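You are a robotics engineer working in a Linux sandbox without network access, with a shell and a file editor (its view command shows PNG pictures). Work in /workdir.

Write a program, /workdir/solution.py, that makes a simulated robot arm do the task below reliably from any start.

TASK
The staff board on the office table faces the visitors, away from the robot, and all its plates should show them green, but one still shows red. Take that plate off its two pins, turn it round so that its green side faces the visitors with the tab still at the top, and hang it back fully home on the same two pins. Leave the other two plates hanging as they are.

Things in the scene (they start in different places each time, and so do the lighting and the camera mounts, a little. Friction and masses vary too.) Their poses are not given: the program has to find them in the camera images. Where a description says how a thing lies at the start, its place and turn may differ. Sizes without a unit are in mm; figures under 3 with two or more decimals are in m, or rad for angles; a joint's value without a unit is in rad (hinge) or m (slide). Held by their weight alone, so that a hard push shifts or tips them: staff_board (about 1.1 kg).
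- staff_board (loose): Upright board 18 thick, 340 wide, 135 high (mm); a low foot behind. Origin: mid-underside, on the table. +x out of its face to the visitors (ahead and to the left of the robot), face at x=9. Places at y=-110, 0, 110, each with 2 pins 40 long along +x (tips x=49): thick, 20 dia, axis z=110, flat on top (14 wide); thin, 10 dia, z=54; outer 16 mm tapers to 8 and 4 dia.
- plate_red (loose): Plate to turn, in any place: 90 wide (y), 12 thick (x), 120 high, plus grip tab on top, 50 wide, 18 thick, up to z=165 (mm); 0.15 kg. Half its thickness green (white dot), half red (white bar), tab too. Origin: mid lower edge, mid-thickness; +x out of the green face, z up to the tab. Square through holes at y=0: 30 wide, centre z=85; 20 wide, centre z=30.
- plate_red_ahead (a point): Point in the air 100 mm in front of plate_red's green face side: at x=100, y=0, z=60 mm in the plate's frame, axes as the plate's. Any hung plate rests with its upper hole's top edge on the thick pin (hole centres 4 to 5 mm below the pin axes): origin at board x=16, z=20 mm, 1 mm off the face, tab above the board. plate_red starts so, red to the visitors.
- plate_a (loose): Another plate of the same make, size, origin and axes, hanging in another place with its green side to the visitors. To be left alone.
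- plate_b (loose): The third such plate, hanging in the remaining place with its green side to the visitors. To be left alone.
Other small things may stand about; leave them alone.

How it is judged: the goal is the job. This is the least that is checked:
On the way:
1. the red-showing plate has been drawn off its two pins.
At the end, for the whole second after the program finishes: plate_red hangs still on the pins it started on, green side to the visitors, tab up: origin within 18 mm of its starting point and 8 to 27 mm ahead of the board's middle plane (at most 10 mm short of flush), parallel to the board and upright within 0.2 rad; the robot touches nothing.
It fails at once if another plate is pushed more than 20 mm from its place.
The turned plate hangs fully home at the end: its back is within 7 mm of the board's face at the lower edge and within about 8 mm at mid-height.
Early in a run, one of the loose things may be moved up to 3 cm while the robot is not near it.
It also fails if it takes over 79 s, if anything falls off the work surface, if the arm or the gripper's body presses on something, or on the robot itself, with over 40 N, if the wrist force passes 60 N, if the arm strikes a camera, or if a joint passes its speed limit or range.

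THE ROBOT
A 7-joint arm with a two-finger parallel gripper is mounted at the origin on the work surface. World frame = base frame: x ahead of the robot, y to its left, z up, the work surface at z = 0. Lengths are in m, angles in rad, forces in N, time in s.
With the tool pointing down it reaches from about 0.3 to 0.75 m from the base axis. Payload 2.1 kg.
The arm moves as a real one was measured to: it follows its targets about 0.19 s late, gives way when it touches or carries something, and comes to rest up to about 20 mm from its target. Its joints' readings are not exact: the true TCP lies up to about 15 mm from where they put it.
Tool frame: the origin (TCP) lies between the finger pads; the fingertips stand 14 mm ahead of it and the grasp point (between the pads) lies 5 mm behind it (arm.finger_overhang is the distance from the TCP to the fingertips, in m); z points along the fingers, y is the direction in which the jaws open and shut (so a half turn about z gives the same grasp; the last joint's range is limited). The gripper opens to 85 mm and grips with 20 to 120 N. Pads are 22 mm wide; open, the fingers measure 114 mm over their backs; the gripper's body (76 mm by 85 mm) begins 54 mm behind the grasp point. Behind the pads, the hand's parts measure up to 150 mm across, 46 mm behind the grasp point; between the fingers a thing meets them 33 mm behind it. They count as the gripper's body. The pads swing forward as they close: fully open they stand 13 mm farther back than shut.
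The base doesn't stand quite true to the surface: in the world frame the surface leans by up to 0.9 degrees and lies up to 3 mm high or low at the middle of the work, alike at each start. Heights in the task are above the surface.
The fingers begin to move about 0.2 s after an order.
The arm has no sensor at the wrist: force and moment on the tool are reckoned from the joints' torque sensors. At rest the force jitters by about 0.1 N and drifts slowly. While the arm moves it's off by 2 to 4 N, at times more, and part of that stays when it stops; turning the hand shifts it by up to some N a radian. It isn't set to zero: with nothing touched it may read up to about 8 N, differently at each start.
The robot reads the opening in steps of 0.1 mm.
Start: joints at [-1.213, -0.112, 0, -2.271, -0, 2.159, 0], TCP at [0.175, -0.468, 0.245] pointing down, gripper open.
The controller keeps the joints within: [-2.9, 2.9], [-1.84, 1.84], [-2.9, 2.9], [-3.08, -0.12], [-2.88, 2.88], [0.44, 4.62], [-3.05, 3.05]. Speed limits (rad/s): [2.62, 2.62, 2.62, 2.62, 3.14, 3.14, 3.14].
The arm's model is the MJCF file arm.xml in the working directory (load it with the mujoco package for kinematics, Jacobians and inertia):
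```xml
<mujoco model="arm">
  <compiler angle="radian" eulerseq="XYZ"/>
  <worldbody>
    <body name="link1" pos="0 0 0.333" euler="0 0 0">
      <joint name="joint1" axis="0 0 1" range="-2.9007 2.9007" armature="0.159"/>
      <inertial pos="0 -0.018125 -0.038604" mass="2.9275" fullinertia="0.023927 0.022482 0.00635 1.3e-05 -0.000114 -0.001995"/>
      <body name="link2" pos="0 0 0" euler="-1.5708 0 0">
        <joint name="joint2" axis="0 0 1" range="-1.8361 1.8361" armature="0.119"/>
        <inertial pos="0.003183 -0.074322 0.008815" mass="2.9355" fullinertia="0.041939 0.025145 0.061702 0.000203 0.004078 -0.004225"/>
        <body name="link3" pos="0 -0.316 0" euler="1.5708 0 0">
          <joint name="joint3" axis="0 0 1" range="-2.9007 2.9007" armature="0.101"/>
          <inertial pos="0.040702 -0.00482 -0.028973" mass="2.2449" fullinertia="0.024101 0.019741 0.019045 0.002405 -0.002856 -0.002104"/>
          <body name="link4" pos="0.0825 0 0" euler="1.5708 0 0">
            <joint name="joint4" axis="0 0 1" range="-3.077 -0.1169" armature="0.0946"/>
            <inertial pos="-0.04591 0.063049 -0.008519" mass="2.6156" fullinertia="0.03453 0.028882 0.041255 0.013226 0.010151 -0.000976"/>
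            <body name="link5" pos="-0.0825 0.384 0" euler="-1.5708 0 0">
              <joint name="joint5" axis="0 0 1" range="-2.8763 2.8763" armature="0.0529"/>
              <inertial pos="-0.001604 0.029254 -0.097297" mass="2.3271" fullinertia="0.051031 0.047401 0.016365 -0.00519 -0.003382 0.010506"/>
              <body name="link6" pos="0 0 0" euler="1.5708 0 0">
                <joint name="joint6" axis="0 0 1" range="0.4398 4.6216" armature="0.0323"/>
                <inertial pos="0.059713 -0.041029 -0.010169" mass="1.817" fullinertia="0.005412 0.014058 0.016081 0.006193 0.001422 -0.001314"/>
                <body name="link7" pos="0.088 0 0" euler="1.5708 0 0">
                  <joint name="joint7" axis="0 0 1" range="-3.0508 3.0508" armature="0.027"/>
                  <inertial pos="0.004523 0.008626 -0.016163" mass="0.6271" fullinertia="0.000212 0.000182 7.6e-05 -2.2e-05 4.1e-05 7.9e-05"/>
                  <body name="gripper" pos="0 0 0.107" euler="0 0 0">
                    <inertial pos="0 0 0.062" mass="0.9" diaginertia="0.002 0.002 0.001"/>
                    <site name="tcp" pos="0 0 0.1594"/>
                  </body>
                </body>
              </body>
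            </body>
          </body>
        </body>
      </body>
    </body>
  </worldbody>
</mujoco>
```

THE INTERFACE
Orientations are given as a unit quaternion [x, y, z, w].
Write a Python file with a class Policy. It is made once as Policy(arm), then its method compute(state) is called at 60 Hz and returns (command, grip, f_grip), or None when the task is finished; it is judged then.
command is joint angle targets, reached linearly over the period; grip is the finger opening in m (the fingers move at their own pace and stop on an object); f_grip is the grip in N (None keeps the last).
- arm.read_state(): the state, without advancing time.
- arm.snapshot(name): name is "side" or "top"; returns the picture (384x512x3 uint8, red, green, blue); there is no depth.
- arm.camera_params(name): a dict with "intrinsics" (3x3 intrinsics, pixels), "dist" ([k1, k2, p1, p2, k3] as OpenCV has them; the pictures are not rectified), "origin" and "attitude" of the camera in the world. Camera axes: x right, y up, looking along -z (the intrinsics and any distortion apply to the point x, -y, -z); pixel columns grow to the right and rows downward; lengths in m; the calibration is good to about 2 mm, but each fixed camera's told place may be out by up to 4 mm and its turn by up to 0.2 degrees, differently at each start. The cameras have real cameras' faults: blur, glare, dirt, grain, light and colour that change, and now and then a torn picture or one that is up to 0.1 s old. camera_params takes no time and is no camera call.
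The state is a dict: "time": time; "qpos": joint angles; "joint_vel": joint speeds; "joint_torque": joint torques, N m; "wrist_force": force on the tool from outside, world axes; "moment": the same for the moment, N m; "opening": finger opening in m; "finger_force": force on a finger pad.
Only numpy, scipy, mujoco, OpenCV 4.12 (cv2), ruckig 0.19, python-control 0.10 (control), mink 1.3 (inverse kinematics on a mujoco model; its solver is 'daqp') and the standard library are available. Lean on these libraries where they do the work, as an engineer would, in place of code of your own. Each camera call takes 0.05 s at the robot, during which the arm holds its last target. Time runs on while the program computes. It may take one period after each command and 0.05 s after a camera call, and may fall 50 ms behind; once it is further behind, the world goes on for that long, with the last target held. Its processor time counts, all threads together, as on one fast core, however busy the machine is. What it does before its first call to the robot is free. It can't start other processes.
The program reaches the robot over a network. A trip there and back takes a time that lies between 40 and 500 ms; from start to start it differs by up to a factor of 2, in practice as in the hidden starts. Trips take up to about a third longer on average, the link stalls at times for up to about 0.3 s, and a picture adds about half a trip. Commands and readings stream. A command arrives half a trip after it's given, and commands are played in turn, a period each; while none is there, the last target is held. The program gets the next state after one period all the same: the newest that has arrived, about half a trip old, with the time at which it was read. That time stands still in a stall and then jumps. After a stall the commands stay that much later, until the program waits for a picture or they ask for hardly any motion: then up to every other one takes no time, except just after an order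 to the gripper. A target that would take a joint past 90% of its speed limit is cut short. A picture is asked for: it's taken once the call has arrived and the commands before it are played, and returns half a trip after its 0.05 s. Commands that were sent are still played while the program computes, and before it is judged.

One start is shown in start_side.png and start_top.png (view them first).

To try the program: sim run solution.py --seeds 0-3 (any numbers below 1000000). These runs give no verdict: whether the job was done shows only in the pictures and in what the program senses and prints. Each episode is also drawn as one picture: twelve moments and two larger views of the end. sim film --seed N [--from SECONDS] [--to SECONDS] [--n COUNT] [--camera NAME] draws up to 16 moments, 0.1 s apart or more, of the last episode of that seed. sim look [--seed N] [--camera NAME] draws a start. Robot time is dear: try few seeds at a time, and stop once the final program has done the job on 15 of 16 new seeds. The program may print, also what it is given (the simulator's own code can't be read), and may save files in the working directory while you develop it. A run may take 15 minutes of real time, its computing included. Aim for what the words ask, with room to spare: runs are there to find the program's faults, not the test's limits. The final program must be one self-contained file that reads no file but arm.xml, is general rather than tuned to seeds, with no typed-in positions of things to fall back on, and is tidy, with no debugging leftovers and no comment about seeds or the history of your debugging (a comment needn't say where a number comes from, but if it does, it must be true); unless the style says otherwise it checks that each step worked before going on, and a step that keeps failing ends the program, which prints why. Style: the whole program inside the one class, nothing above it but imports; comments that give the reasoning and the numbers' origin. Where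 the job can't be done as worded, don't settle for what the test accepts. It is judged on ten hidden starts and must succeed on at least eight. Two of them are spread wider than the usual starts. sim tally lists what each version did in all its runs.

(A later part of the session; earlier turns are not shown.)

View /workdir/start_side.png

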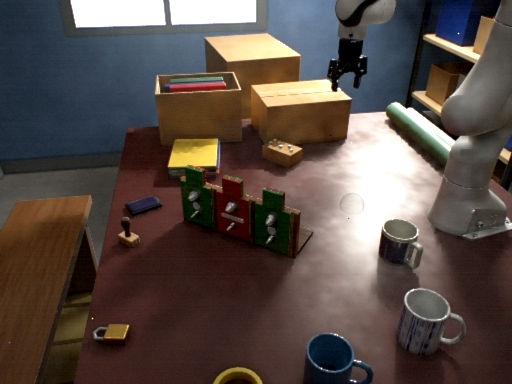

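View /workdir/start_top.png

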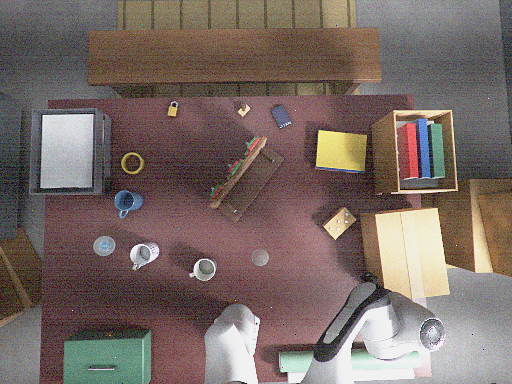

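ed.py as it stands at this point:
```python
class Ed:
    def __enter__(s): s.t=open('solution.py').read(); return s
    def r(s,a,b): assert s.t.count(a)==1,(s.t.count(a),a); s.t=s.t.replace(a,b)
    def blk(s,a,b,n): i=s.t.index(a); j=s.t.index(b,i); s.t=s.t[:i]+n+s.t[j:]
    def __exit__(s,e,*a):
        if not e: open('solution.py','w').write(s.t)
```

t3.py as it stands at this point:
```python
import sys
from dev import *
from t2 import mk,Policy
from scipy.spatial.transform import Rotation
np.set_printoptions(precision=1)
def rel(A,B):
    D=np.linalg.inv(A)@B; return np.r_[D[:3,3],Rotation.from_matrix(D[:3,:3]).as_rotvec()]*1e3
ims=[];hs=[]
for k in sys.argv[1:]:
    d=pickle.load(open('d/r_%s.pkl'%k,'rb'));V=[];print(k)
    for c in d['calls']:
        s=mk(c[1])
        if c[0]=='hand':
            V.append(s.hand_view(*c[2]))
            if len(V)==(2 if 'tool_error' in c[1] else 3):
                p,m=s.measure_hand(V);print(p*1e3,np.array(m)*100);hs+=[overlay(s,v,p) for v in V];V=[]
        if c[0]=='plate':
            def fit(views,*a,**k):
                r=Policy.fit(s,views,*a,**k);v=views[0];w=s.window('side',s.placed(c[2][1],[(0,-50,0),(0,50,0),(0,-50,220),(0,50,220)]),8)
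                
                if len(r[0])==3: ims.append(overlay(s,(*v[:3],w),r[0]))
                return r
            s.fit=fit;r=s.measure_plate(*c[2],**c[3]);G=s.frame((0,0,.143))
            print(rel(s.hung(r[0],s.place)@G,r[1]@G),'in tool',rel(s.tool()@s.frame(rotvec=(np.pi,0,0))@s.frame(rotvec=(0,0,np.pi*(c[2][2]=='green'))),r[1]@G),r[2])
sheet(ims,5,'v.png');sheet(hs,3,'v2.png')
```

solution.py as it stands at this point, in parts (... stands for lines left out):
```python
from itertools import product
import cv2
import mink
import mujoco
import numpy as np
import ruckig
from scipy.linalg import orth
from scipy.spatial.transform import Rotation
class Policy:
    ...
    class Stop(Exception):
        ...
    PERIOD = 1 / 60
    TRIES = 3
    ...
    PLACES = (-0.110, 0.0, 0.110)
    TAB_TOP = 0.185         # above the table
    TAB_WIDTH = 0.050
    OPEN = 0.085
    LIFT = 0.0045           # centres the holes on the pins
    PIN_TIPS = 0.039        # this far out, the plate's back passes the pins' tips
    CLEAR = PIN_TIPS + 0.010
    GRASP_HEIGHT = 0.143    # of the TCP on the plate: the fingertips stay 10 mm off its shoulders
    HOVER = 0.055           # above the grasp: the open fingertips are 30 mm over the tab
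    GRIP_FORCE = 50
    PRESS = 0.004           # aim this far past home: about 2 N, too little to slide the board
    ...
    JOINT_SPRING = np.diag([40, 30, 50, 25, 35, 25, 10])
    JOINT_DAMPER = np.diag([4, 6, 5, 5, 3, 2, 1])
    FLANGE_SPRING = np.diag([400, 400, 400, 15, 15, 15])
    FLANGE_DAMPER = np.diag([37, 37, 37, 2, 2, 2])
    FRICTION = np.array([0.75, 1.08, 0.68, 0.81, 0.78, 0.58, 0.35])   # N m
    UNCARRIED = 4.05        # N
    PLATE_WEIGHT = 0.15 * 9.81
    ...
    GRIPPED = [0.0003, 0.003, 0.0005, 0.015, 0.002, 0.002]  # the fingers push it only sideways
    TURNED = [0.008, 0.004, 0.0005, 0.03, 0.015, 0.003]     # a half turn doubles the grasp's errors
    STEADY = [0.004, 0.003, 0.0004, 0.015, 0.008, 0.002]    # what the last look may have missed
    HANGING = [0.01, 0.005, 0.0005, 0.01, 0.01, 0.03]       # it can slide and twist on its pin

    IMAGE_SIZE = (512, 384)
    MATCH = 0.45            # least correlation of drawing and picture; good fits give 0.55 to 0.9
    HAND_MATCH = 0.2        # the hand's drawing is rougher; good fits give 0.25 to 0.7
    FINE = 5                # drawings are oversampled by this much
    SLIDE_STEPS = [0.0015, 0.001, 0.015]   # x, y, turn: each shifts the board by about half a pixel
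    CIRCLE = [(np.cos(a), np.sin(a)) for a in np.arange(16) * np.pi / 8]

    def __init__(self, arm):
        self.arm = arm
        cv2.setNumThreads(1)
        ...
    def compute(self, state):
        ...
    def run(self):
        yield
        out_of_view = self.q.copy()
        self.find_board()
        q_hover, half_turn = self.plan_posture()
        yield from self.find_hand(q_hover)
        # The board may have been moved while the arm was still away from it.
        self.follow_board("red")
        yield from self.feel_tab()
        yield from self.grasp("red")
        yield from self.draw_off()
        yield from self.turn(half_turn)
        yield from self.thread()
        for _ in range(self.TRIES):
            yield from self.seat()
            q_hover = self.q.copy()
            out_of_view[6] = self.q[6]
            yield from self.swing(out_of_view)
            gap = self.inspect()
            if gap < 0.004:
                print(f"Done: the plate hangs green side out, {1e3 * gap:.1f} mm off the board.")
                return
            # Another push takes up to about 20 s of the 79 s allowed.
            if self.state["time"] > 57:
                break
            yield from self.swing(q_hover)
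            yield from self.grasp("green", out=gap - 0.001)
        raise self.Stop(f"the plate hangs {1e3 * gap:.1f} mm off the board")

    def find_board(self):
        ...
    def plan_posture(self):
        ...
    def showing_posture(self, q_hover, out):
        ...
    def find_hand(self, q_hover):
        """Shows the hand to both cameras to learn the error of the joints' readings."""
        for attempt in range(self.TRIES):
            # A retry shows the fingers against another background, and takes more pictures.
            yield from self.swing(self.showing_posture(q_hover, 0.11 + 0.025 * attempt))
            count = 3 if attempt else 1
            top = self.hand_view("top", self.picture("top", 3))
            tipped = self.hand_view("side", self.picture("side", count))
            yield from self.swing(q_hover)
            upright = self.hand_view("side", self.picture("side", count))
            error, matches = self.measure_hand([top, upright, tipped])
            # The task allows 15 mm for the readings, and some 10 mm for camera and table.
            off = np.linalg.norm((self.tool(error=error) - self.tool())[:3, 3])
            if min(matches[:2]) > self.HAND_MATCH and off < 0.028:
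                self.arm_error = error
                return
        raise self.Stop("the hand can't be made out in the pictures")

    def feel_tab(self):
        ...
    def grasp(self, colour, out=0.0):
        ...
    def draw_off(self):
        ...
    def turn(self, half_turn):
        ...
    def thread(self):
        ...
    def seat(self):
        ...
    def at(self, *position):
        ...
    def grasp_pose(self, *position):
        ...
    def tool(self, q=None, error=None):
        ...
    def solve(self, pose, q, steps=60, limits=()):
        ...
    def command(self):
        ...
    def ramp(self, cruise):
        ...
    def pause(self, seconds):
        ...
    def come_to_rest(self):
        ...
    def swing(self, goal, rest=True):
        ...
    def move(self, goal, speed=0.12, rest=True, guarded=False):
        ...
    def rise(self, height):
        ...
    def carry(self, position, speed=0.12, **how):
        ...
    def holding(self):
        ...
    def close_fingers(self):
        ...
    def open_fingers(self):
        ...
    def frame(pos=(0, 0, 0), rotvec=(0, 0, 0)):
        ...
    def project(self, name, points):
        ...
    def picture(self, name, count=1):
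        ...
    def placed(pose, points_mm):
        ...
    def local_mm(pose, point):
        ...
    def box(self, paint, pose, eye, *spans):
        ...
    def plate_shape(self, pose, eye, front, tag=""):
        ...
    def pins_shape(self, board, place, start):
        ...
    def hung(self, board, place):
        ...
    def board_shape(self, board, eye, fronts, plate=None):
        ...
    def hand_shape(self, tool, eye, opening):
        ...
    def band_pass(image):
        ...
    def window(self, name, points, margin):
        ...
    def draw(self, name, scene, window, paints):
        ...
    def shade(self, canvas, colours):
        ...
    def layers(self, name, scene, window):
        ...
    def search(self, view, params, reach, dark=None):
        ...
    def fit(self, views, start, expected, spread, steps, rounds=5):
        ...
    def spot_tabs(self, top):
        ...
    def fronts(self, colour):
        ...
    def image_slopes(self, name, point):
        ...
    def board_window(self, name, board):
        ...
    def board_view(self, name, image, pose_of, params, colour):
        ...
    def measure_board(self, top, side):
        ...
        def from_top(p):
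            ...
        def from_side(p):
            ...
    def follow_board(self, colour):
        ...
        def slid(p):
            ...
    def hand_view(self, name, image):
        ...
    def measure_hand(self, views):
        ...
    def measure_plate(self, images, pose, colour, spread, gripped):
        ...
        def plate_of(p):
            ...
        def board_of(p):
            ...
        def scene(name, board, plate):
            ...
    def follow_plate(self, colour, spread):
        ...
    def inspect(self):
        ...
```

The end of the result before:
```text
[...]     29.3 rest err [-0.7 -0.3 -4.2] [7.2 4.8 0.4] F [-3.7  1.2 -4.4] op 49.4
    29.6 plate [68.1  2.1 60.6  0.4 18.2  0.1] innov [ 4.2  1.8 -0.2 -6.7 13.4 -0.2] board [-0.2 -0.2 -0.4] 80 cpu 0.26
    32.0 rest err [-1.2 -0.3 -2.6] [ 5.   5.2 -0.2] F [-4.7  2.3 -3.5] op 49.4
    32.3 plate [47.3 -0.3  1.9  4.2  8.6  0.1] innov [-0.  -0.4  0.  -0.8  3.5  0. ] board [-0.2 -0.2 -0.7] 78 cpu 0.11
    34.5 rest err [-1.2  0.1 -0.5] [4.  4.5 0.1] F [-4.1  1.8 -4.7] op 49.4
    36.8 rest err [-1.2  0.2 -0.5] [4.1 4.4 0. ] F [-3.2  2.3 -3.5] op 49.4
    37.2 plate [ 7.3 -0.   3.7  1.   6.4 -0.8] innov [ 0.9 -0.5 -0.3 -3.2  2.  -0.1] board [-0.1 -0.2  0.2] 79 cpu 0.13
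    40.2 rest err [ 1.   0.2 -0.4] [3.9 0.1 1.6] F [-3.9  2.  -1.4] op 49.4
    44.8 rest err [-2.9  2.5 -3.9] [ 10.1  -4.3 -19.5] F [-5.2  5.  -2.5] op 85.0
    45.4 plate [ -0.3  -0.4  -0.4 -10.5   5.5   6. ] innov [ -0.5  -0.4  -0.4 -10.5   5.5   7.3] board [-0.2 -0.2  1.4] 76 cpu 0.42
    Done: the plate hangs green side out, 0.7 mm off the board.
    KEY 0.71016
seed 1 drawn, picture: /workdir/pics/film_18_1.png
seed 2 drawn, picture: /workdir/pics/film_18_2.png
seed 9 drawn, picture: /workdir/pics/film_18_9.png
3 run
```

```bash
cd /workdir; python - <<'E'
from ed import Ed
with Ed() as e:
    e.r("    HAND_MATCH = 0.2        # the hand's drawing is rougher; good fits give 0.25 to 0.7\n","    HAND_MATCH = (0.14, 0.33)   # top, side: its rougher drawing gives 0.2 to 0.5 and 0.5 to 0.7\n")
    e.r("min(matches[:2]) > self.HAND_MATCH","np.greater(matches[:2], self.HAND_MATCH).all()")
    e.r('''        yield from self.feel_tab()
''','''        first_home = self.at()
        yield from self.feel_tab()
''')
    e.r('''                print(f"Done: the plate hangs green side out, {1e3 * gap:.1f} mm off the board.")
''','''                shifted = np.linalg.norm((self.at() - first_home)[:3, 3])
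                print(f"Done: the plate hangs green side out, {1e3 * gap:.1f} mm off the board, "
                      f"which the work has shifted by {1e3 * shifted:.1f} mm.")
''')
E
awk 'length>100{print FILENAME": "FNR": "length}' solution.py; sed -n 1,420p solution.py
```

```text
solution.py: 260: 101
solution.py: 373: 101
solution.py: 512: 101
solution.py: 554: 101
solution.py: 560: 109
solution.py: 713: 103
solution.py: 742: 103
solution.py: 782: 101
from itertools import product

import cv2
import mink
import mujoco
import numpy as np
import ruckig
from scipy.linalg import orth
from scipy.spatial.transform import Rotation


class Policy:
    """Turns the staff board's red plate round and hangs it back.

    The hand comes from above and grips the tab across its 50 mm width. That centres the plate
    on the last joint's axis, so that after a half turn its holes line up with the pins again,
    and it leaves the plate's face in view of the side camera.

    Cameras and joint readings are each out by more than the 5 mm of play round the pins. So
    board, hand and plate are all measured in the same cameras, by matching drawings of them to
    the pictures, and only their places relative to each other are relied on.

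    The job is a generator that yields once per control period. A step that keeps failing
    raises Stop, which ends the program with the reason.
    """

    class Stop(Exception):
        """A step has failed for good."""

    PERIOD = 1 / 60
    TRIES = 3

    # From the task, in m. Plate positions are (out, sideways, up) from where it hangs home.
    PLACES = (-0.110, 0.0, 0.110)
    TAB_TOP = 0.185         # above the table
    TAB_WIDTH = 0.050
    OPEN = 0.085
    LIFT = 0.0045           # centres the holes on the pins
    PIN_TIPS = 0.039        # this far out, the plate's back passes the pins' tips

    CLEAR = PIN_TIPS + 0.010
    GRASP_HEIGHT = 0.143    # of the TCP on the plate: the fingertips stay 10 mm off its shoulders
    HOVER = 0.055           # above the grasp: the open fingertips are 30 mm over the tab
    GRIP_FORCE = 50
    PRESS = 0.004           # aim this far past home: about 2 N, too little to slide the board

    # The arm's controller acts as joint springs plus a Cartesian spring at the flange, against
    # dry friction and a weight that it doesn't carry. These values match logged free moves.
    JOINT_SPRING = np.diag([40, 30, 50, 25, 35, 25, 10])
    JOINT_DAMPER = np.diag([4, 6, 5, 5, 3, 2, 1])
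    FLANGE_SPRING = np.diag([400, 400, 400, 15, 15, 15])
    FLANGE_DAMPER = np.diag([37, 37, 37, 2, 2, 2])
    FRICTION = np.array([0.75, 1.08, 0.68, 0.81, 0.78, 0.58, 0.35])   # N m
    UNCARRIED = 4.05        # N
    PLATE_WEIGHT = 0.15 * 9.81

    # How far the plate may be from where it is expected: m along, and rad about, its x, y, z.
    # The side camera can't tell "farther out" from "lower", so the height is taken as known.
    GRIPPED = [0.0003, 0.003, 0.0005, 0.015, 0.002, 0.002]  # the fingers push it only sideways
    TURNED = [0.008, 0.004, 0.0005, 0.03, 0.015, 0.003]     # a half turn doubles the grasp's errors
    STEADY = [0.004, 0.003, 0.0004, 0.015, 0.008, 0.002]    # what the last look may have missed
    HANGING = [0.01, 0.005, 0.0005, 0.01, 0.01, 0.03]       # it can slide and twist on its pin

    IMAGE_SIZE = (512, 384)
    MATCH = 0.45            # least correlation of drawing and picture; good fits give 0.55 to 0.9
    HAND_MATCH = (0.14, 0.33)   # top, side: its rougher drawing gives 0.2 to 0.5 and 0.5 to 0.7
    FINE = 5                # drawings are oversampled by this much
    SLIDE_STEPS = [0.0015, 0.001, 0.015]   # x, y, turn: each shifts the board by about half a pixel
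    CIRCLE = [(np.cos(a), np.sin(a)) for a in np.arange(16) * np.pi / 8]

    def __init__(self, arm):
        self.arm = arm
        cv2.setNumThreads(1)
        self.model = mujoco.MjModel.from_xml_path("arm.xml")
        self.kinematics = mink.Configuration(self.model)
        self.reach = mink.FrameTask("tcp", "site", position_cost=1.0, orientation_cost=0.3)
        # The margin leaves room for the lead that the commands get over the path.
        self.limits = [mink.ConfigurationLimit(self.model, min_distance_from_limits=0.05)]

        self.cams = {name: dict(arm.camera_params(name)) for name in ("side", "top")}
        for cam in self.cams.values():
            # OpenCV's camera axes are the given ones, turned half round x.
            optical = Rotation.from_quat(cam["attitude"]) * Rotation.from_rotvec([np.pi, 0, 0])
            cam["rvec"] = optical.inv().as_rotvec()

        self.state = arm.read_state()
        self.q = np.array(self.state["qpos"])     # where the joints should be now
        self.q_before = self.q.copy()
        self.sliding = np.zeros(7)                # -1..1: which way each joint last moved
        self.load = 0.0                           # weight in the hand
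        self.grip = self.OPEN
        self.arm_error = np.zeros(9)              # the base's shift as seen, offsets of joints 1-6
        self.board = None                         # pose of the board
        self.board_match = None                   # how well it fitted the first side picture
        self.place = None                         # index of the red plate's place
        self.held = None                          # pose of the plate in the tool frame
        self.job = self.run()

    def compute(self, state):
        self.state = state
        try:
            next(self.job)
        except StopIteration:
            return None
        except self.Stop as reason:
            print(f"Stopped at {state['time']:.1f} s: {reason}")
            return None
        return self.command(), self.grip, self.GRIP_FORCE

    # ------------------------------------------------------------------ the job

    def run(self):
        yield
        out_of_view = self.q.copy()
        self.find_board()
        q_hover, half_turn = self.plan_posture()
        yield from self.find_hand(q_hover)
        # The board may have been moved while the arm was still away from it.
        self.follow_board("red")
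        first_home = self.at()
        yield from self.feel_tab()
        yield from self.grasp("red")
        yield from self.draw_off()
        yield from self.turn(half_turn)
        yield from self.thread()
        for _ in range(self.TRIES):
            yield from self.seat()
            q_hover = self.q.copy()
            out_of_view[6] = self.q[6]
            yield from self.swing(out_of_view)
            gap = self.inspect()
            if gap < 0.004:
                shifted = np.linalg.norm((self.at() - first_home)[:3, 3])
                print(f"Done: the plate hangs green side out, {1e3 * gap:.1f} mm off the board, "
                      f"which the work has shifted by {1e3 * shifted:.1f} mm.")
                return
            # Another push takes up to about 20 s of the 79 s allowed.
            if self.state["time"] > 57:
                break
            yield from self.swing(q_hover)
            yield from self.grasp("green", out=gap - 0.001)
        raise self.Stop(f"the plate hangs {1e3 * gap:.1f} mm off the board")

    def find_board(self):
        """Finds the board, and shifts the side camera to agree with the top one about it."""
        told = self.cams["side"]["origin"]
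        for attempt in range(self.TRIES):
            self.cams["side"]["origin"] = told
            side = self.picture("side", 3 if attempt else 1)
            board, side_error, matches = self.measure_board(self.picture("top", 3), side)
            if min(matches) > self.MATCH:
                self.board, self.board_match = board, matches[1]
                self.cams["side"]["origin"] = told - side_error
                # Had the board been moved between the pictures, that would pass for camera error.
                self.follow_board("red")
                if np.linalg.norm((self.board - board)[:3, 3]) < 0.002:
                    return
        raise self.Stop("no board with one red plate is to be seen standing still")

    def plan_posture(self):
        """Joints to hover over the tab with, and the half turn that the last joint has room for."""
        home = self.at()
        bearing = np.arctan2(home[1, 3], home[0, 3])
        half_turn = np.copysign(np.pi, np.arctan2(home[1, 0], home[0, 0]) - bearing)
        turned = self.grasp_pose() @ self.frame(rotvec=(0, 0, np.pi))
        # If the last joint's range falls short, the elbow makes up for it by leaning aside.
        for elbow in (0, 0.6, -0.6, 1.2, -1.2):
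            q = np.array([bearing - elbow, 0.1, elbow, -2.1, 0, 2.2, 0.8 * half_turn])
            q = self.solve(turned, q, limits=self.limits)
            if np.allclose(self.tool(q), turned, atol=1e-3):
                q[6] -= half_turn
                return self.solve(self.grasp_pose(0, 0, self.HOVER), q), half_turn
        raise self.Stop("the red plate is out of reach")

    def showing_posture(self, q_hover, out):
        """Joints that tip the fingers out from under the wrist, for the top camera to see."""
        x, y, z = self.grasp_pose(out, 0, 0.07)[:3, 3]
        bearing = np.arctan2(y, x)
        # Nearer than 0.55 m, the tipped wrist would crowd the shoulder.
        facing = self.frame(rotvec=(0, 0, bearing)) @ self.frame((max(np.hypot(x, y), 0.55), 0, z))
        ahead, _, above = self.local_mm(facing, self.cams["top"]["origin"])
        tilt = np.clip(0.7 - np.arctan2(ahead, above), 0.7, 1.0)
        shown = facing @ self.frame(rotvec=(0, -tilt, 0)) @ self.frame(rotvec=(np.pi, 0, 0))
        # The readings' error depends on the posture, so stay as near the grasp's as can be.
        x, y, _ = self.at()[:3, 3]
        near = q_hover + [bearing - np.arctan2(y, x), 0, 0, -0.4, 0, tilt + 0.4, -q_hover[6]]
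        return self.solve(shown, near, 12, self.limits)

    def find_hand(self, q_hover):
        """Shows the hand to both cameras to learn the error of the joints' readings."""
        for attempt in range(self.TRIES):
            # A retry shows the fingers against another background, and takes more pictures.
            yield from self.swing(self.showing_posture(q_hover, 0.11 + 0.025 * attempt))
            count = 3 if attempt else 1
            top = self.hand_view("top", self.picture("top", 3))
            tipped = self.hand_view("side", self.picture("side", count))
            yield from self.swing(q_hover)
            upright = self.hand_view("side", self.picture("side", count))
            error, matches = self.measure_hand([top, upright, tipped])
            # The task allows 15 mm for the readings, and some 10 mm for camera and table.
            off = np.linalg.norm((self.tool(error=error) - self.tool())[:3, 3])
            if np.greater(matches[:2], self.HAND_MATCH).all() and off < 0.028:
                self.arm_error = error
                return
        raise self.Stop("the hand can't be made out in the pictures")

    def feel_tab(self):
        """Rests the fingertips on the tab to learn the hand's true height.

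        The readings' error changes by several mm between the tipped hand and the upright one,
        and the side camera misses the part of that along its line of sight. That line slopes,
        so the height tells where on it the hand is.
        """
        contact = 0.165 + self.arm.finger_overhang - self.GRASP_HEIGHT
        yield from self.move(self.grasp_pose(0, 0, self.HOVER), rest=False)
        self.grip = 0.02
        yield from self.pause(0.5)
        # The arm gives way at under 1 N per mm, so aiming a little too low is a light touch.
        for depth in (0.007, 0.012, 0.017):
            yield from self.move(self.grasp_pose(0, 0, contact - depth), 0.025)
            tcp = self.tool()[:3, 3]
            too_high = 1e-3 * self.local_mm(self.at(), tcp)[2] - self.GRASP_HEIGHT - contact
            if too_high + depth > 0.0015:
                sight = self.cams["side"]["origin"] - tcp
                self.arm_error[:3] -= too_high * sight / sight[2]
                yield from self.rise(too_high + depth + 0.006)
                yield from self.open_fingers()
                return
        raise self.Stop("the fingertips don't meet the tab where the cameras put it")

    def grasp(self, colour, out=0.0):
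        """Grips the tab of the plate, which hangs `out` from home, starting from above it."""
        turned = self.frame(rotvec=(0, 0, np.pi if colour == "green" else 0))
        for _ in range(self.TRIES):
            yield from self.move(self.grasp_pose(out, 0, self.HOVER - 0.015) @ turned, rest=False)
            yield from self.move(self.grasp_pose(out, 0, 0) @ turned, 0.06)
            yield from self.close_fingers()
            if self.holding():
                self.held = np.linalg.inv(self.tool()) @ self.at(out)
                self.follow_plate(colour, self.GRIPPED)
                return
            yield from self.open_fingers()
            yield from self.move(self.grasp_pose(out, 0, self.HOVER) @ turned)
            self.follow_board(colour)
        raise self.Stop("the fingers keep missing the tab")

    def draw_off(self):
        """Lifts the plate free of the pins, so that it doesn't drag the board, and takes it off."""
        self.load = self.PLATE_WEIGHT
        yield from self.carry((0.002, 0, self.LIFT), 0.02)
        for _ in range(self.TRIES):
            if (yield from self.carry((self.CLEAR, 0, self.LIFT), 0.03, guarded=True)):
                return
            self.follow_plate("red", self.STEADY)
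        raise self.Stop("the plate is caught on its pins")

    def turn(self, half_turn):
        """Turns the plate with its lower edge above the board and the things on the table."""
        # The arm reaches less far up there, so a distant plate comes nearer along the board.
        along = next((y for y in (0, 0.05, 0.10) if np.hypot(*self.at(0.07, y)[:2, 3]) < 0.72), 0.15)
        yield from self.carry((0.07, along, 0.135), rest=False)
        yield from self.swing(self.q + half_turn * np.eye(7)[6], rest=False)
        # From here on, the plate's frame has its green side along +x.
        self.held = self.held @ self.frame(rotvec=(0, 0, np.pi))
        # Until it has been looked at again, it stays well clear of the pins.
        yield from self.carry((0.065, along / 2, 0.065))

    def thread(self):
        """Lines the holes up with the pins by sight, and slides the plate most of the way on."""
        for _ in range(self.TRIES):
            self.follow_plate("green", self.TURNED)
            yield from self.carry((self.CLEAR, 0, self.LIFT), 0.07)
            self.follow_plate("green", self.STEADY)
            # It stops just past the tips first: had it missed, the push is still slight there.
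            if ((yield from self.carry((self.PIN_TIPS - 0.009, 0, self.LIFT), 0.02, guarded=True))
                    and (yield from self.carry((0.008, 0, self.LIFT), 0.02, guarded=True))):
                self.follow_plate("green", self.STEADY)
                return
            yield from self.carry((self.CLEAR + 0.004, 0, self.LIFT), 0.03)
        raise self.Stop("the plate won't go onto its pins")

    def seat(self):
        """Presses the plate lightly home, sets it down on the thick pin and lets go."""
        yield from self.carry((-self.PRESS, 0, 0.002), 0.015, rest=False)
        self.load = 0.0
        yield from self.carry((-0.002, 0, -0.0005), 0.015)
        yield from self.open_fingers()
        yield from self.rise(self.HOVER + 0.03)

    # ------------------------------------------------------------------- motion

    def at(self, *position):
        """Pose of the plate at (out, sideways, up) from home, with the board's axes."""
        return self.hung(self.board, self.place) @ self.frame((position + (0, 0, 0))[:3])

    def grasp_pose(self, *position):
        """Tool pose, pointing down with the jaws along the board, for a plate at a position."""
        return self.at(*position) @ self.frame((0, 0, self.GRASP_HEIGHT), (np.pi, 0, 0))

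    def tool(self, q=None, error=None):
        """Tool pose, as the cameras would see it, for some joint readings (default: the latest)."""
        q = self.state["qpos"] if q is None else q
        error = self.arm_error if error is None else error
        self.kinematics.update(q + np.r_[error[3:], 0])
        pose = self.kinematics.get_transform_frame_to_world("tcp", "site").as_matrix()
        return self.frame(error[:3]) @ pose

    def solve(self, pose, q, steps=60, limits=()):
        """Joint readings near q that give a tool pose."""
        offsets = np.r_[self.arm_error[3:], 0]
        self.reach.set_target(mink.SE3.from_matrix(self.frame(-self.arm_error[:3]) @ pose))
        self.kinematics.update(q + offsets)
        for _ in range(steps):
            step = mink.solve_ik(self.kinematics, [self.reach], 1.0, "daqp", damping=1e-3,
                                 limits=limits)
            self.kinematics.integrate_inplace(step, 0.2 / max(0.2, np.abs(step).max()))
            if np.abs(step).max() < 1e-5:
                break
        return self.kinematics.q - offsets

    def command(self):
        """Targets that lead the path by the stretch the springs need to make the arm follow it.

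        Nothing is integrated, so the arm stays as soft as it is, and the link's delay can't
        make it swing.
        """
        step, self.q_before = self.q - self.q_before, self.q.copy()
        self.sliding = np.clip(self.sliding + np.clip(step / 2e-4, -0.4, 0.4), -1, 1)
        self.kinematics.update(self.q)
        jac = np.zeros((6, 7))
        mujoco.mj_jacBody(self.model, self.kinematics.data, jac[:3], jac[3:],
                          self.model.body("gripper").id)
        torque = (self.FRICTION * self.sliding + jac[2] * (self.UNCARRIED + self.load)
                  + (self.JOINT_DAMPER + jac.T @ self.FLANGE_DAMPER @ jac) @ step / self.PERIOD)
        lead = np.linalg.solve(self.JOINT_SPRING + jac.T @ self.FLANGE_SPRING @ jac, torque)
        low, high = self.model.jnt_range.T
        return np.clip(self.q + lead, low + 0.02, high - 0.02)

    def ramp(self, cruise):
        """Smooth progress from 0 to 1, a value per period, that takes `cruise` s at top speed."""
        cruise = max(cruise, 0.05)
        wanted, path = ruckig.InputParameter(1), ruckig.Trajectory(1)
        wanted.current_position, wanted.target_position = [0.0], [cruise]
        wanted.max_velocity, wanted.max_acceleration, wanted.max_jerk = [1.0], [2.2], [12.0]
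        ruckig.Ruckig(1).calculate(wanted, path)
        times = np.linspace(0, path.duration, int(path.duration / self.PERIOD) + 2)[1:]
        return [path.at_time(time)[0][0] / cruise for time in times]

    def pause(self, seconds):
        for _ in range(round(seconds / self.PERIOD)):
            yield

    def come_to_rest(self):
        """Waits out the link's delay, then until fresh readings show the joints still."""
        yield from self.pause(0.4)
        for _ in range(12):
            before = self.state
            yield from self.pause(0.12)
            elapsed = self.state["time"] - before["time"]
            if np.abs(self.state["qpos"] - before["qpos"]).max() < 0.004 * elapsed:
                return

    def swing(self, goal, rest=True):
        """Joint move through free space, at no more than 60% of the speed limits."""
        start = self.q
        here, there = self.tool(start)[:3, 3], self.tool(goal)[:3, 3]
        arch = min(0.05, 0.15 * np.linalg.norm(there - here))
        for share in self.ramp(np.max(np.abs(goal - start) / [0.9, 0.8, 0.9, 0.9, 1.4, 1.2, 1.8])):
            # A straight line in the joints can dip; bend it so that the hand arches instead.
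            q, jac = start + share * (goal - start), np.zeros((3, 7))
            height = here[2] + share * (there[2] - here[2]) + arch * np.sin(np.pi * share)
            rise = height - self.tool(q)[2, 3]
            mujoco.mj_jacSite(self.model, self.kinematics.data, jac, None, self.model.site("tcp").id)
            self.q = q + rise * jac[2] / (jac[2] @ jac[2])
            yield
        if rest:
            yield from self.come_to_rest()

    def move(self, goal, speed=0.12, rest=True, guarded=False):
        """Straight tool move. A guarded one halts when resisted and says whether it got there."""
        start = self.tool(self.q)
        shift = goal[:3, 3] - start[:3, 3]
        twist = Rotation.from_matrix(start[:3, :3].T @ goal[:3, :3]).as_rotvec()
        length = np.linalg.norm(shift) + 1e-9
        untouched, resistance = self.state["wrist_force"], 0.0
        for share in self.ramp(max(length / speed, np.linalg.norm(twist) / 0.3)):
            pose = self.frame(share * shift) @ start @ self.frame(rotvec=share * twist)
            # Near a singular posture, slow down rather than let a joint pass 0.8 rad/s.
            q = self.solve(pose, self.q, 3)
            periods = 1 + int(np.abs(q - self.q).max() / (0.8 * self.PERIOD))
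            for between in np.linspace(self.q, q, periods + 1)[1:]:
                self.q = between
                yield
            # The force reading is off by up to 4 N while the arm moves.
            push = (untouched - self.state["wrist_force"]) @ shift / length
            resistance += 0.15 * (push - resistance)
            if guarded and resistance > 5:
                yield from self.move(self.tool(), speed)    # takes the load off again
                return False
        if rest:
            yield from self.come_to_rest()
        # The soft arm also shows a light block, by falling short.
        return (goal - self.tool())[:3, 3] @ shift / length < 0.004

    def rise(self, height):
        yield from self.move(self.frame((0, 0, height)) @ self.tool(self.q), rest=False)

    def carry(self, position, speed=0.12, **how):
        """Moves the held plate to a position, upright and parallel to the board."""
        arrived = yield from self.move(self.at(*position) @ np.linalg.inv(self.held), speed, **how)
        if not self.holding():
            raise self.Stop("the plate has slipped from the fingers")
        return arrived

    def holding(self):
        return abs(self.state["opening"] - self.TAB_WIDTH) < 0.005

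    def close_fingers(self):
        """Closes slowly over the last stretch, so as not to knock the plate along its pin."""
        for opening in np.linspace(self.TAB_WIDTH + 0.014, self.TAB_WIDTH - 0.004, 55):
```

```bash
cd /workdir; python - <<'E'
from ed import Ed
with Ed() as e:
    e.r("        along = next((y for y in (0, 0.05, 0.10) if np.hypot(*self.at(0.07, y)[:2, 3]) < 0.72), 0.15)","        along = next((y for y in (0, 0.05, 0.1) if np.hypot(*self.at(0.07, y)[:2, 3]) < 0.72), 0.15)")
    e.r('jac, None, self.model.site("tcp").id)','jac, None,\n                              self.model.site("tcp").id)')
    e.r('''            rings = [(x, 1e3 * self.PLACES[place] + r * c, z + r * s) for x, r
                     in zip(xs, np.interp(xs, (33, 49), (radius, tip))) for c, s in self.CIRCLE[::2]]''','''            rings = [(x, 1e3 * self.PLACES[place] + r * c, z + r * s)
                     for x, r in zip(xs, np.interp(xs, (33, 49), (radius, tip)))
                     for c, s in self.CIRCLE[::2]]''')
    e.r('''            finger.append(("hand", [(x, side * (pad + y), knuckle[1] + z) for x in (-11, 11) for y, z
                                    in ((0, 7), (0, 45.5), (7, 45.5), (14, 24), (14, 0))]))''','''            tip = [(x, side * (pad + y), knuckle[1] + z)
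                   for y, z in ((0, 7), (0, 45.5), (7, 45.5), (14, 24), (14, 0)) for x in (-11, 11)]
            finger.append(("hand", tip))''')
    e.r('list(product((-11, 11), [side * pad], np.add(knuckle[1], (7, 45.5))))','tip[:4]')
    e.r("Updates the board's place on the table from the side camera, which the arm doesn't block.","Updates the board's place from the side camera, which the arm doesn't block.")
    e.r("        return self.window(name, self.placed(board, list(product((-9, 60), (-170, 170), (0, 185)))), 8)","        corners = self.placed(board, list(product((-9, 60), (-170, 170), (0, 185))))\n        return self.window(name, corners, 8)")
    e.r('''            centres = np.array([self.project(name, np.vstack([face[1] for face in scene(p)]).mean(0))
                                for p in (none, *np.diag(spread))])''','''            centres = self.project(name, [np.vstack([face[1] for face in scene(p)]).mean(0)
                                          for p in (none, *np.diag(spread))])''')
    e.r("GRIP_FORCE = 50\n","GRIP_FORCE = 50         # N: firm enough that the plate doesn't swing between the pads\n")
    e.r("about 2 N, too little to slide the board","2 to 4 N, too little to slide the board")
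E
awk 'length>100{print FNR": "length}' solution.py; python t3.py 0.71016 | head -3; sim run solution.py --seeds 100-107
```

```text
0.71016
[  5.1  -5.4  -2.4  -8.8   7.9   6.3 -12.5  22.8  -1.7] [21.9 46.3 66.7]
[ 0.1 -0.2 -0.5 -1.2  1.4  0.5] in tool [ 1.3  0.9  1.2 -5.1 -1.4  0.6] 0.7978428365864071
seed 100: ran (48.35 s, 3.01 s of it while the program computed)
  peaks (forces smoothed over 0.04 s; joint_speed as a share of its limit): {'wrist_N': 3.17, 'joint_speed': 0.58}
  printed:
    Done: the plate hangs green side out, 1.2 mm off the board, which the work has shifted by 0.1 mm.
seed 101: ran (50.45 s, 2.69 s of it while the program computed)
  peaks (forces smoothed over 0.04 s; joint_speed as a share of its limit): {'wrist_N': 4.24, 'joint_speed': 0.58}
  printed:
    Done: the plate hangs green side out, 0.0 mm off the board, which the work has shifted by 0.4 mm.
seed 102: ran (49.28 s, 2.73 s of it while the program computed)
  peaks (forces smoothed over 0.04 s; joint_speed as a share of its limit): {'wrist_N': 3.59, 'joint_speed': 0.58}
  printed:
    Done: the plate hangs green side out, 1.1 mm off the board, which the work has shifted by 0.1 mm.
seed 103: ran (48.91 s, 2.8 s of it while the program computed)
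  peaks (forces smoothed over 0.04 s; joint_speed as a share of its limit): {'wrist_N': 3.42, 'joint_speed': 0.58}
  printed:
    Done: the plate hangs green side out, 0.0 mm off the board, which the work has shifted by 0.0 mm.
seed 104: ran (51.93 s, 3.5 s of it while the program computed)
  peaks (forces smoothed over 0.04 s; joint_speed as a share of its limit): {'wrist_N': 3.81, 'joint_speed': 0.58}
  printed:
    Done: the plate hangs green side out, 2.7 mm off the board, which the work has shifted by 0.6 mm.
seed 105: ran (51.35 s, 3.17 s of it while the program computed)
  peaks (forces smoothed over 0.04 s; joint_speed as a share of its limit): {'wrist_N': 3.45, 'joint_speed': 0.58}
  printed:
    Done: the plate hangs green side out, 0.0 mm off the board, which the work has shifted by 1.6 mm.
seed 106: ran (47.33 s, 2.81 s of it while the program computed)
  peaks (forces smoothed over 0.04 s; joint_speed as a share of its limit): {'wrist_N': 4.03, 'joint_speed': 0.58}
  printed:
    Done: the plate hangs green side out, 0.0 mm off the board, which the work has shifted by 0.2 mm.
seed 107: ran (47.45 s, 2.27 s of it while the program computed)
  peaks (forces smoothed over 0.04 s; joint_speed as a share of its limit): {'wrist_N': 3.64, 'joint_speed': 0.58}
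  printed:
    Done: the plate hangs green side out, 0.6 mm off the board, which the work has shifted by 0.2 mm.
seed 100 drawn, picture: /workdir/pics/film_26_100.png
seed 101 drawn, picture: /workdir/pics/film_26_101.png
seed 102 drawn, picture: /workdir/pics/film_26_102.png
seed 103 drawn, picture: /workdir/pics/film_26_103.png
seed 104 drawn, picture: /workdir/pics/film_26_104.png
seed 105 drawn, picture: /workdir/pics/film_26_105.png
seed 106 drawn, picture: /workdir/pics/film_26_106.png
seed 107 drawn, picture: /workdir/pics/film_26_107.png
8 run
```

```bash
cd /workdir; cat > ends.py <<'E'
import sys,glob,cv2,numpy as np
T=[]
for s in range(int(sys.argv[1]),int(sys.argv[1])+8):
    im=cv2.imread(glob.glob('pics/film_*_%d.png'%s)[-1]);t=np.hstack([im[800:1010,170:370],im[810:1020,800:1100]]);cv2.putText(t,str(s),(2,14),0,.5,(0,255,255));T.append(t)
cv2.imwrite('v.png',cv2.resize(np.vstack([np.hstack(T[i:i+2]) for i in range(0,8,2)]),None,fx=1.5,fy=1.5,interpolation=cv2.INTER_CUBIC))
E
python ends.py 100
```

View /workdir/v.png

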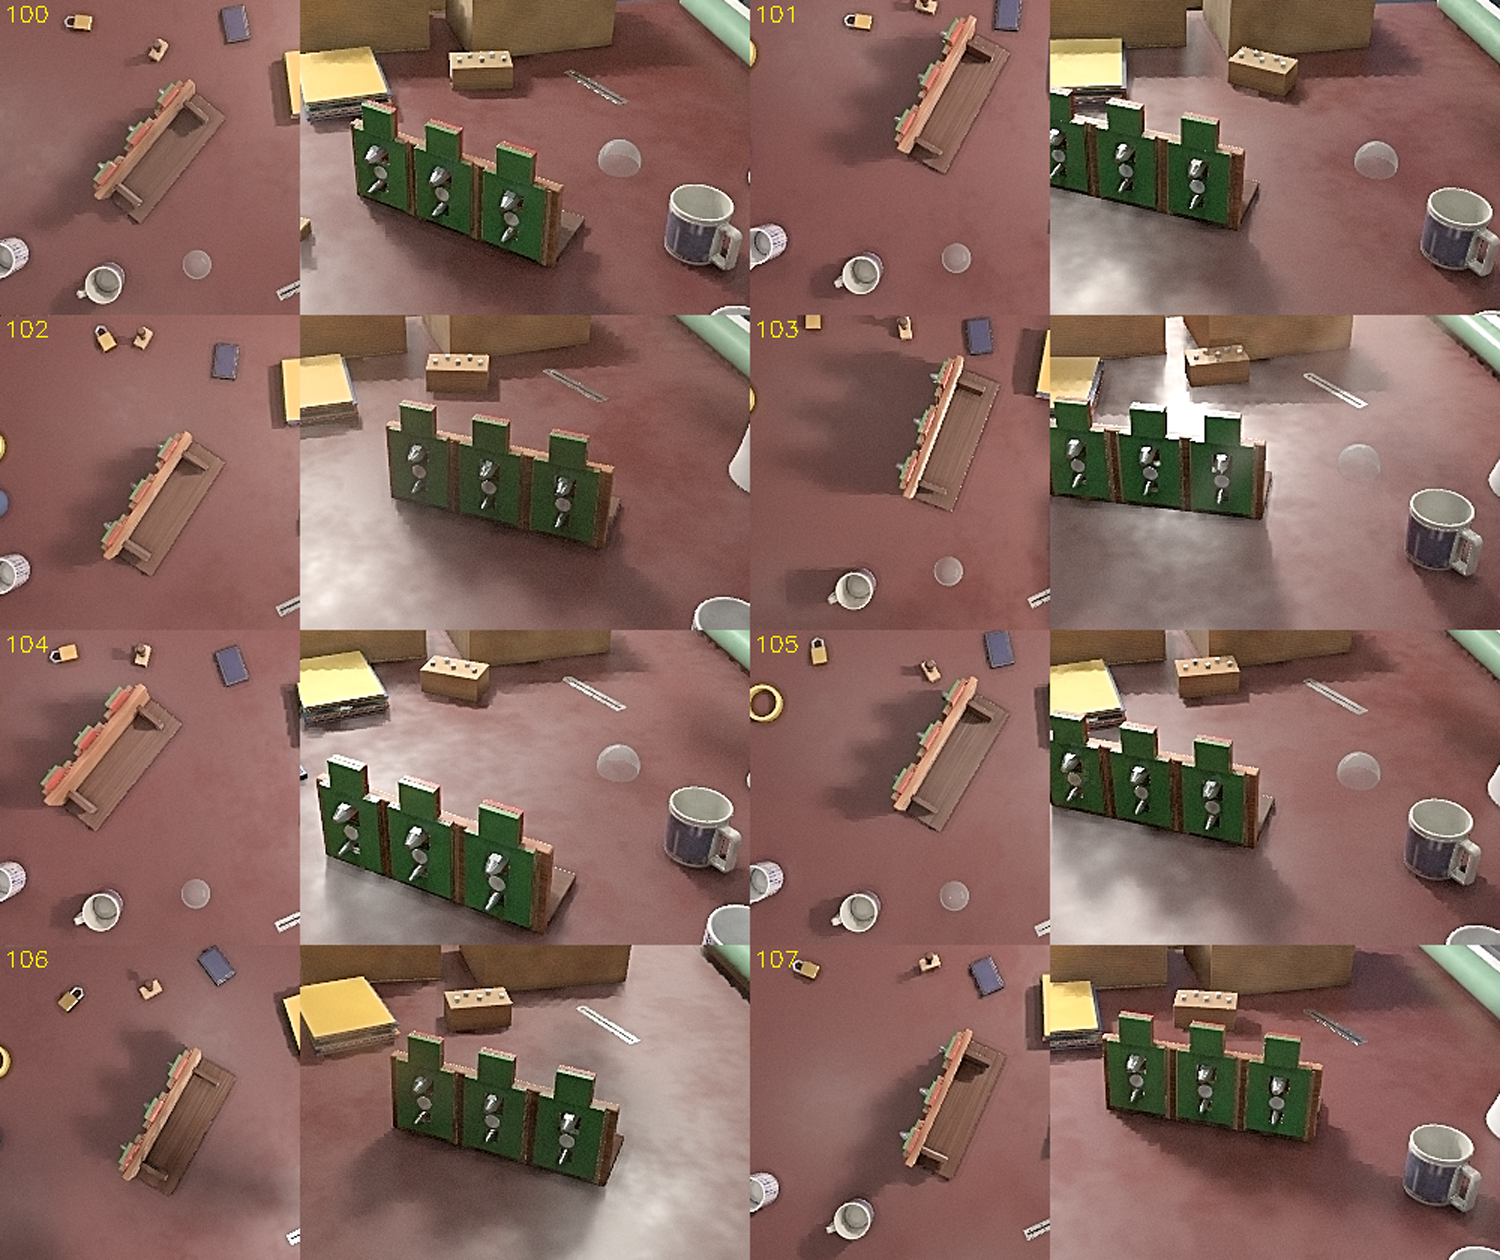

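```bash
cd /workdir; sim run solution.py --seeds 108-115 | grep -v drawn; sed -i 's/800:1100/765:1065/' ends.py; python ends.py 108; sim tally; grep -n -i "seed\|debug\|environ\|pickle" solution.py
```

View /workdir/v.png

```text
seed 108: ran (47.67 s, 2.62 s of it while the program computed)
  peaks (forces smoothed over 0.04 s; joint_speed as a share of its limit): {'wrist_N': 4.91, 'joint_speed': 0.58}
  printed:
    Done: the plate hangs green side out, 1.0 mm off the board, which the work has shifted by 0.4 mm.
seed 109: ran (47.62 s, 2.88 s of it while the program computed)
  peaks (forces smoothed over 0.04 s; joint_speed as a share of its limit): {'wrist_N': 5.86, 'joint_speed': 0.58}
  printed:
    Done: the plate hangs green side out, 0.4 mm off the board, which the work has shifted by 0.2 mm.
seed 110: ran (50.08 s, 3.21 s of it while the program computed)
  peaks (forces smoothed over 0.04 s; joint_speed as a share of its limit): {'wrist_N': 3.57, 'joint_speed': 0.57}
  printed:
    Done: the plate hangs green side out, 1.7 mm off the board, which the work has shifted by 0.7 mm.
seed 111: ran (49.9 s, 2.69 s of it while the program computed)
  peaks (forces smoothed over 0.04 s; joint_speed as a share of its limit): {'wrist_N': 5.41, 'joint_speed': 0.58}
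  printed:
    Done: the plate hangs green side out, 0.0 mm off the board, which the work has shifted by 0.5 mm.
seed 112: ran (46.73 s, 3.05 s of it while the program computed)
  peaks (forces smoothed over 0.04 s; joint_speed as a share of its limit): {'wrist_N': 3.25, 'joint_speed': 0.58}
  printed:
    Done: the plate hangs green side out, 0.0 mm off the board, which the work has shifted by 0.3 mm.
seed 113: ran (47.86 s, 2.8 s of it while the program computed)
  peaks (forces smoothed over 0.04 s; joint_speed as a share of its limit): {'wrist_N': 3.83, 'joint_speed': 0.58}
  printed:
    Done: the plate hangs green side out, 0.0 mm off the board, which the work has shifted by 0.2 mm.
seed 114: ran (45.9 s, 2.35 s of it while the program computed)
  peaks (forces smoothed over 0.04 s; joint_speed as a share of its limit): {'wrist_N': 3.54, 'joint_speed': 0.58}
  printed:
    Done: the plate hangs green side out, 0.6 mm off the board, which the work has shifted by 0.1 mm.
seed 115: ran (49.27 s, 3.0 s of it while the program computed)
  peaks (forces smoothed over 0.04 s; joint_speed as a share of its limit): {'wrist_N': 3.03, 'joint_speed': 0.58}
  printed:
    Done: the plate hangs green side out, 0.0 mm off the board, which the work has shifted by 0.6 mm.
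8 run
version 1, grab.py: 4 runs, on seeds 0-3; peak wrist force 0 N, highest fall 0 mm
version 2, exp1.py: 2 runs, on seeds 2-3; peak wrist force 1 N, highest fall 0 mm
version 3, devsol.py: 2 runs, on seeds 0-1; peak wrist force 4 N, highest fall 0 mm
version 4, devsol.py: 3 runs, on seeds 1,4,13; peak wrist force 4 N, highest fall 0 mm
version 5, devsol.py: 4 runs, on seeds 1,9,11,21; peak wrist force 4 N, highest fall 0 mm
version 6, devsol.py: 3 runs, on seeds 1-2,9; peak wrist force 4 N, highest fall 0 mm
version 7, solution.py as it stands: 16 runs, on seeds 100-115; peak wrist force 6 N, highest fall 0 mm
```

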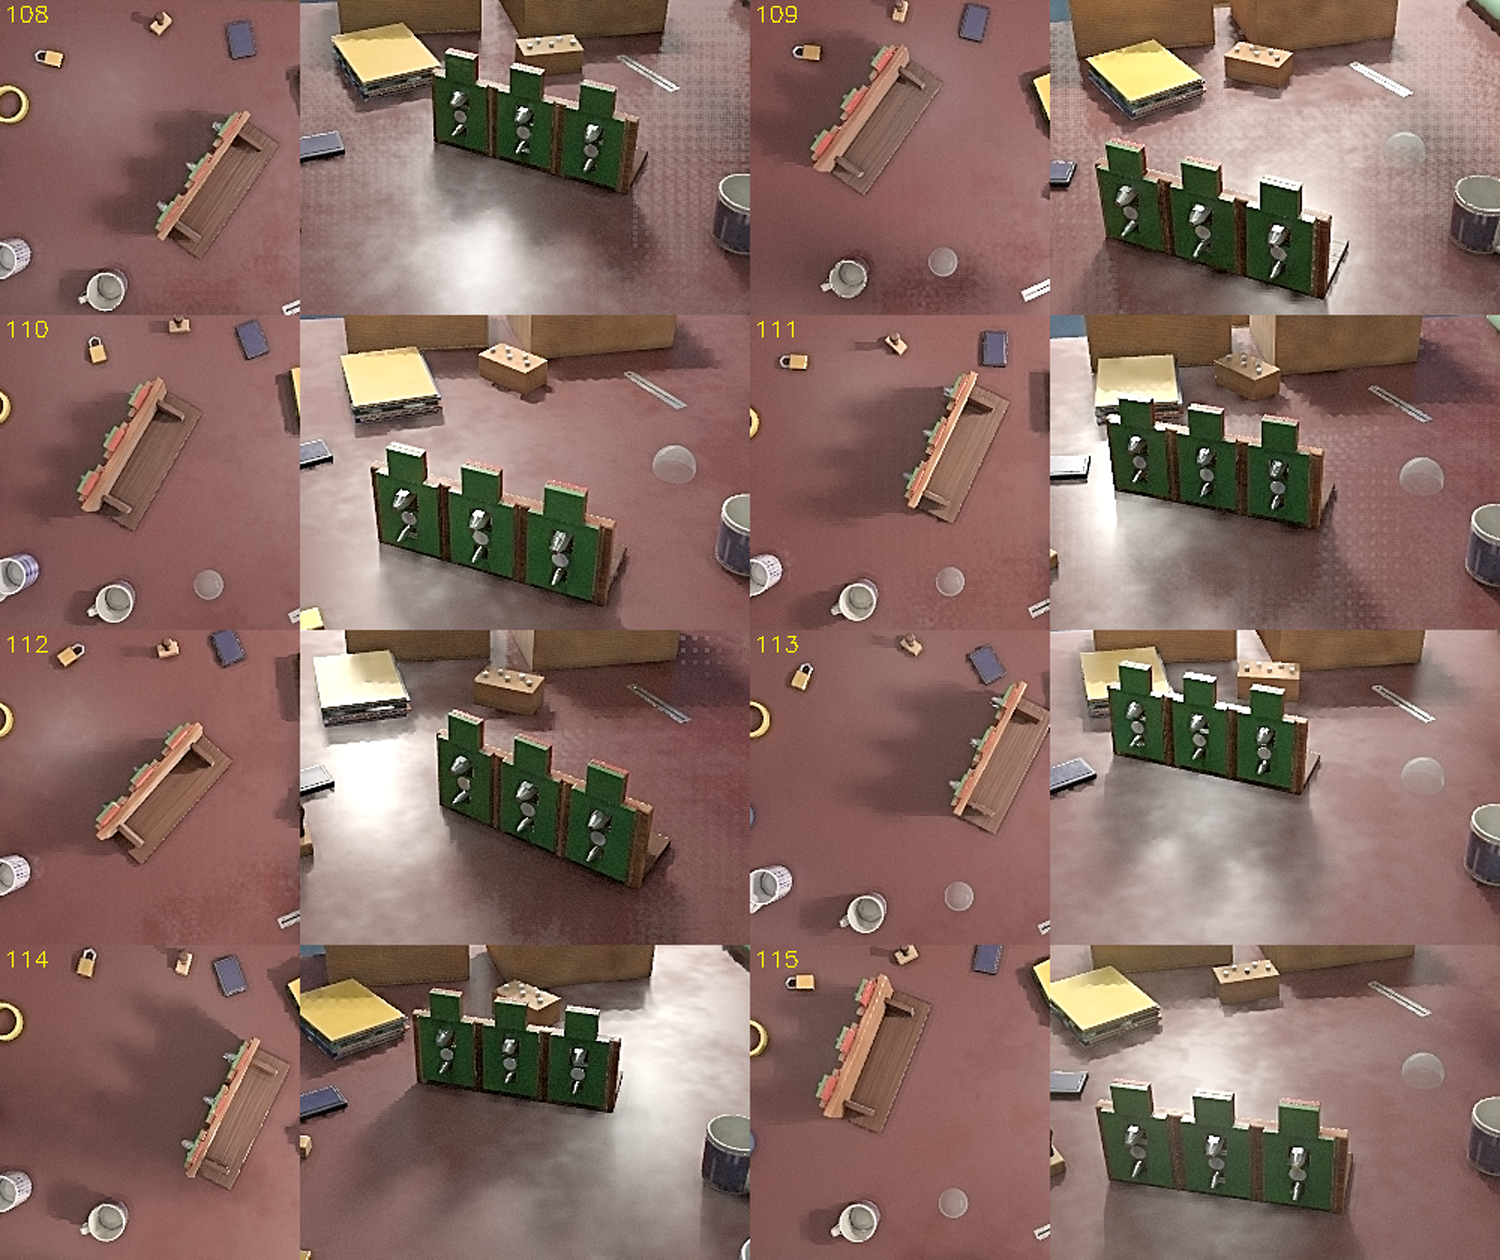

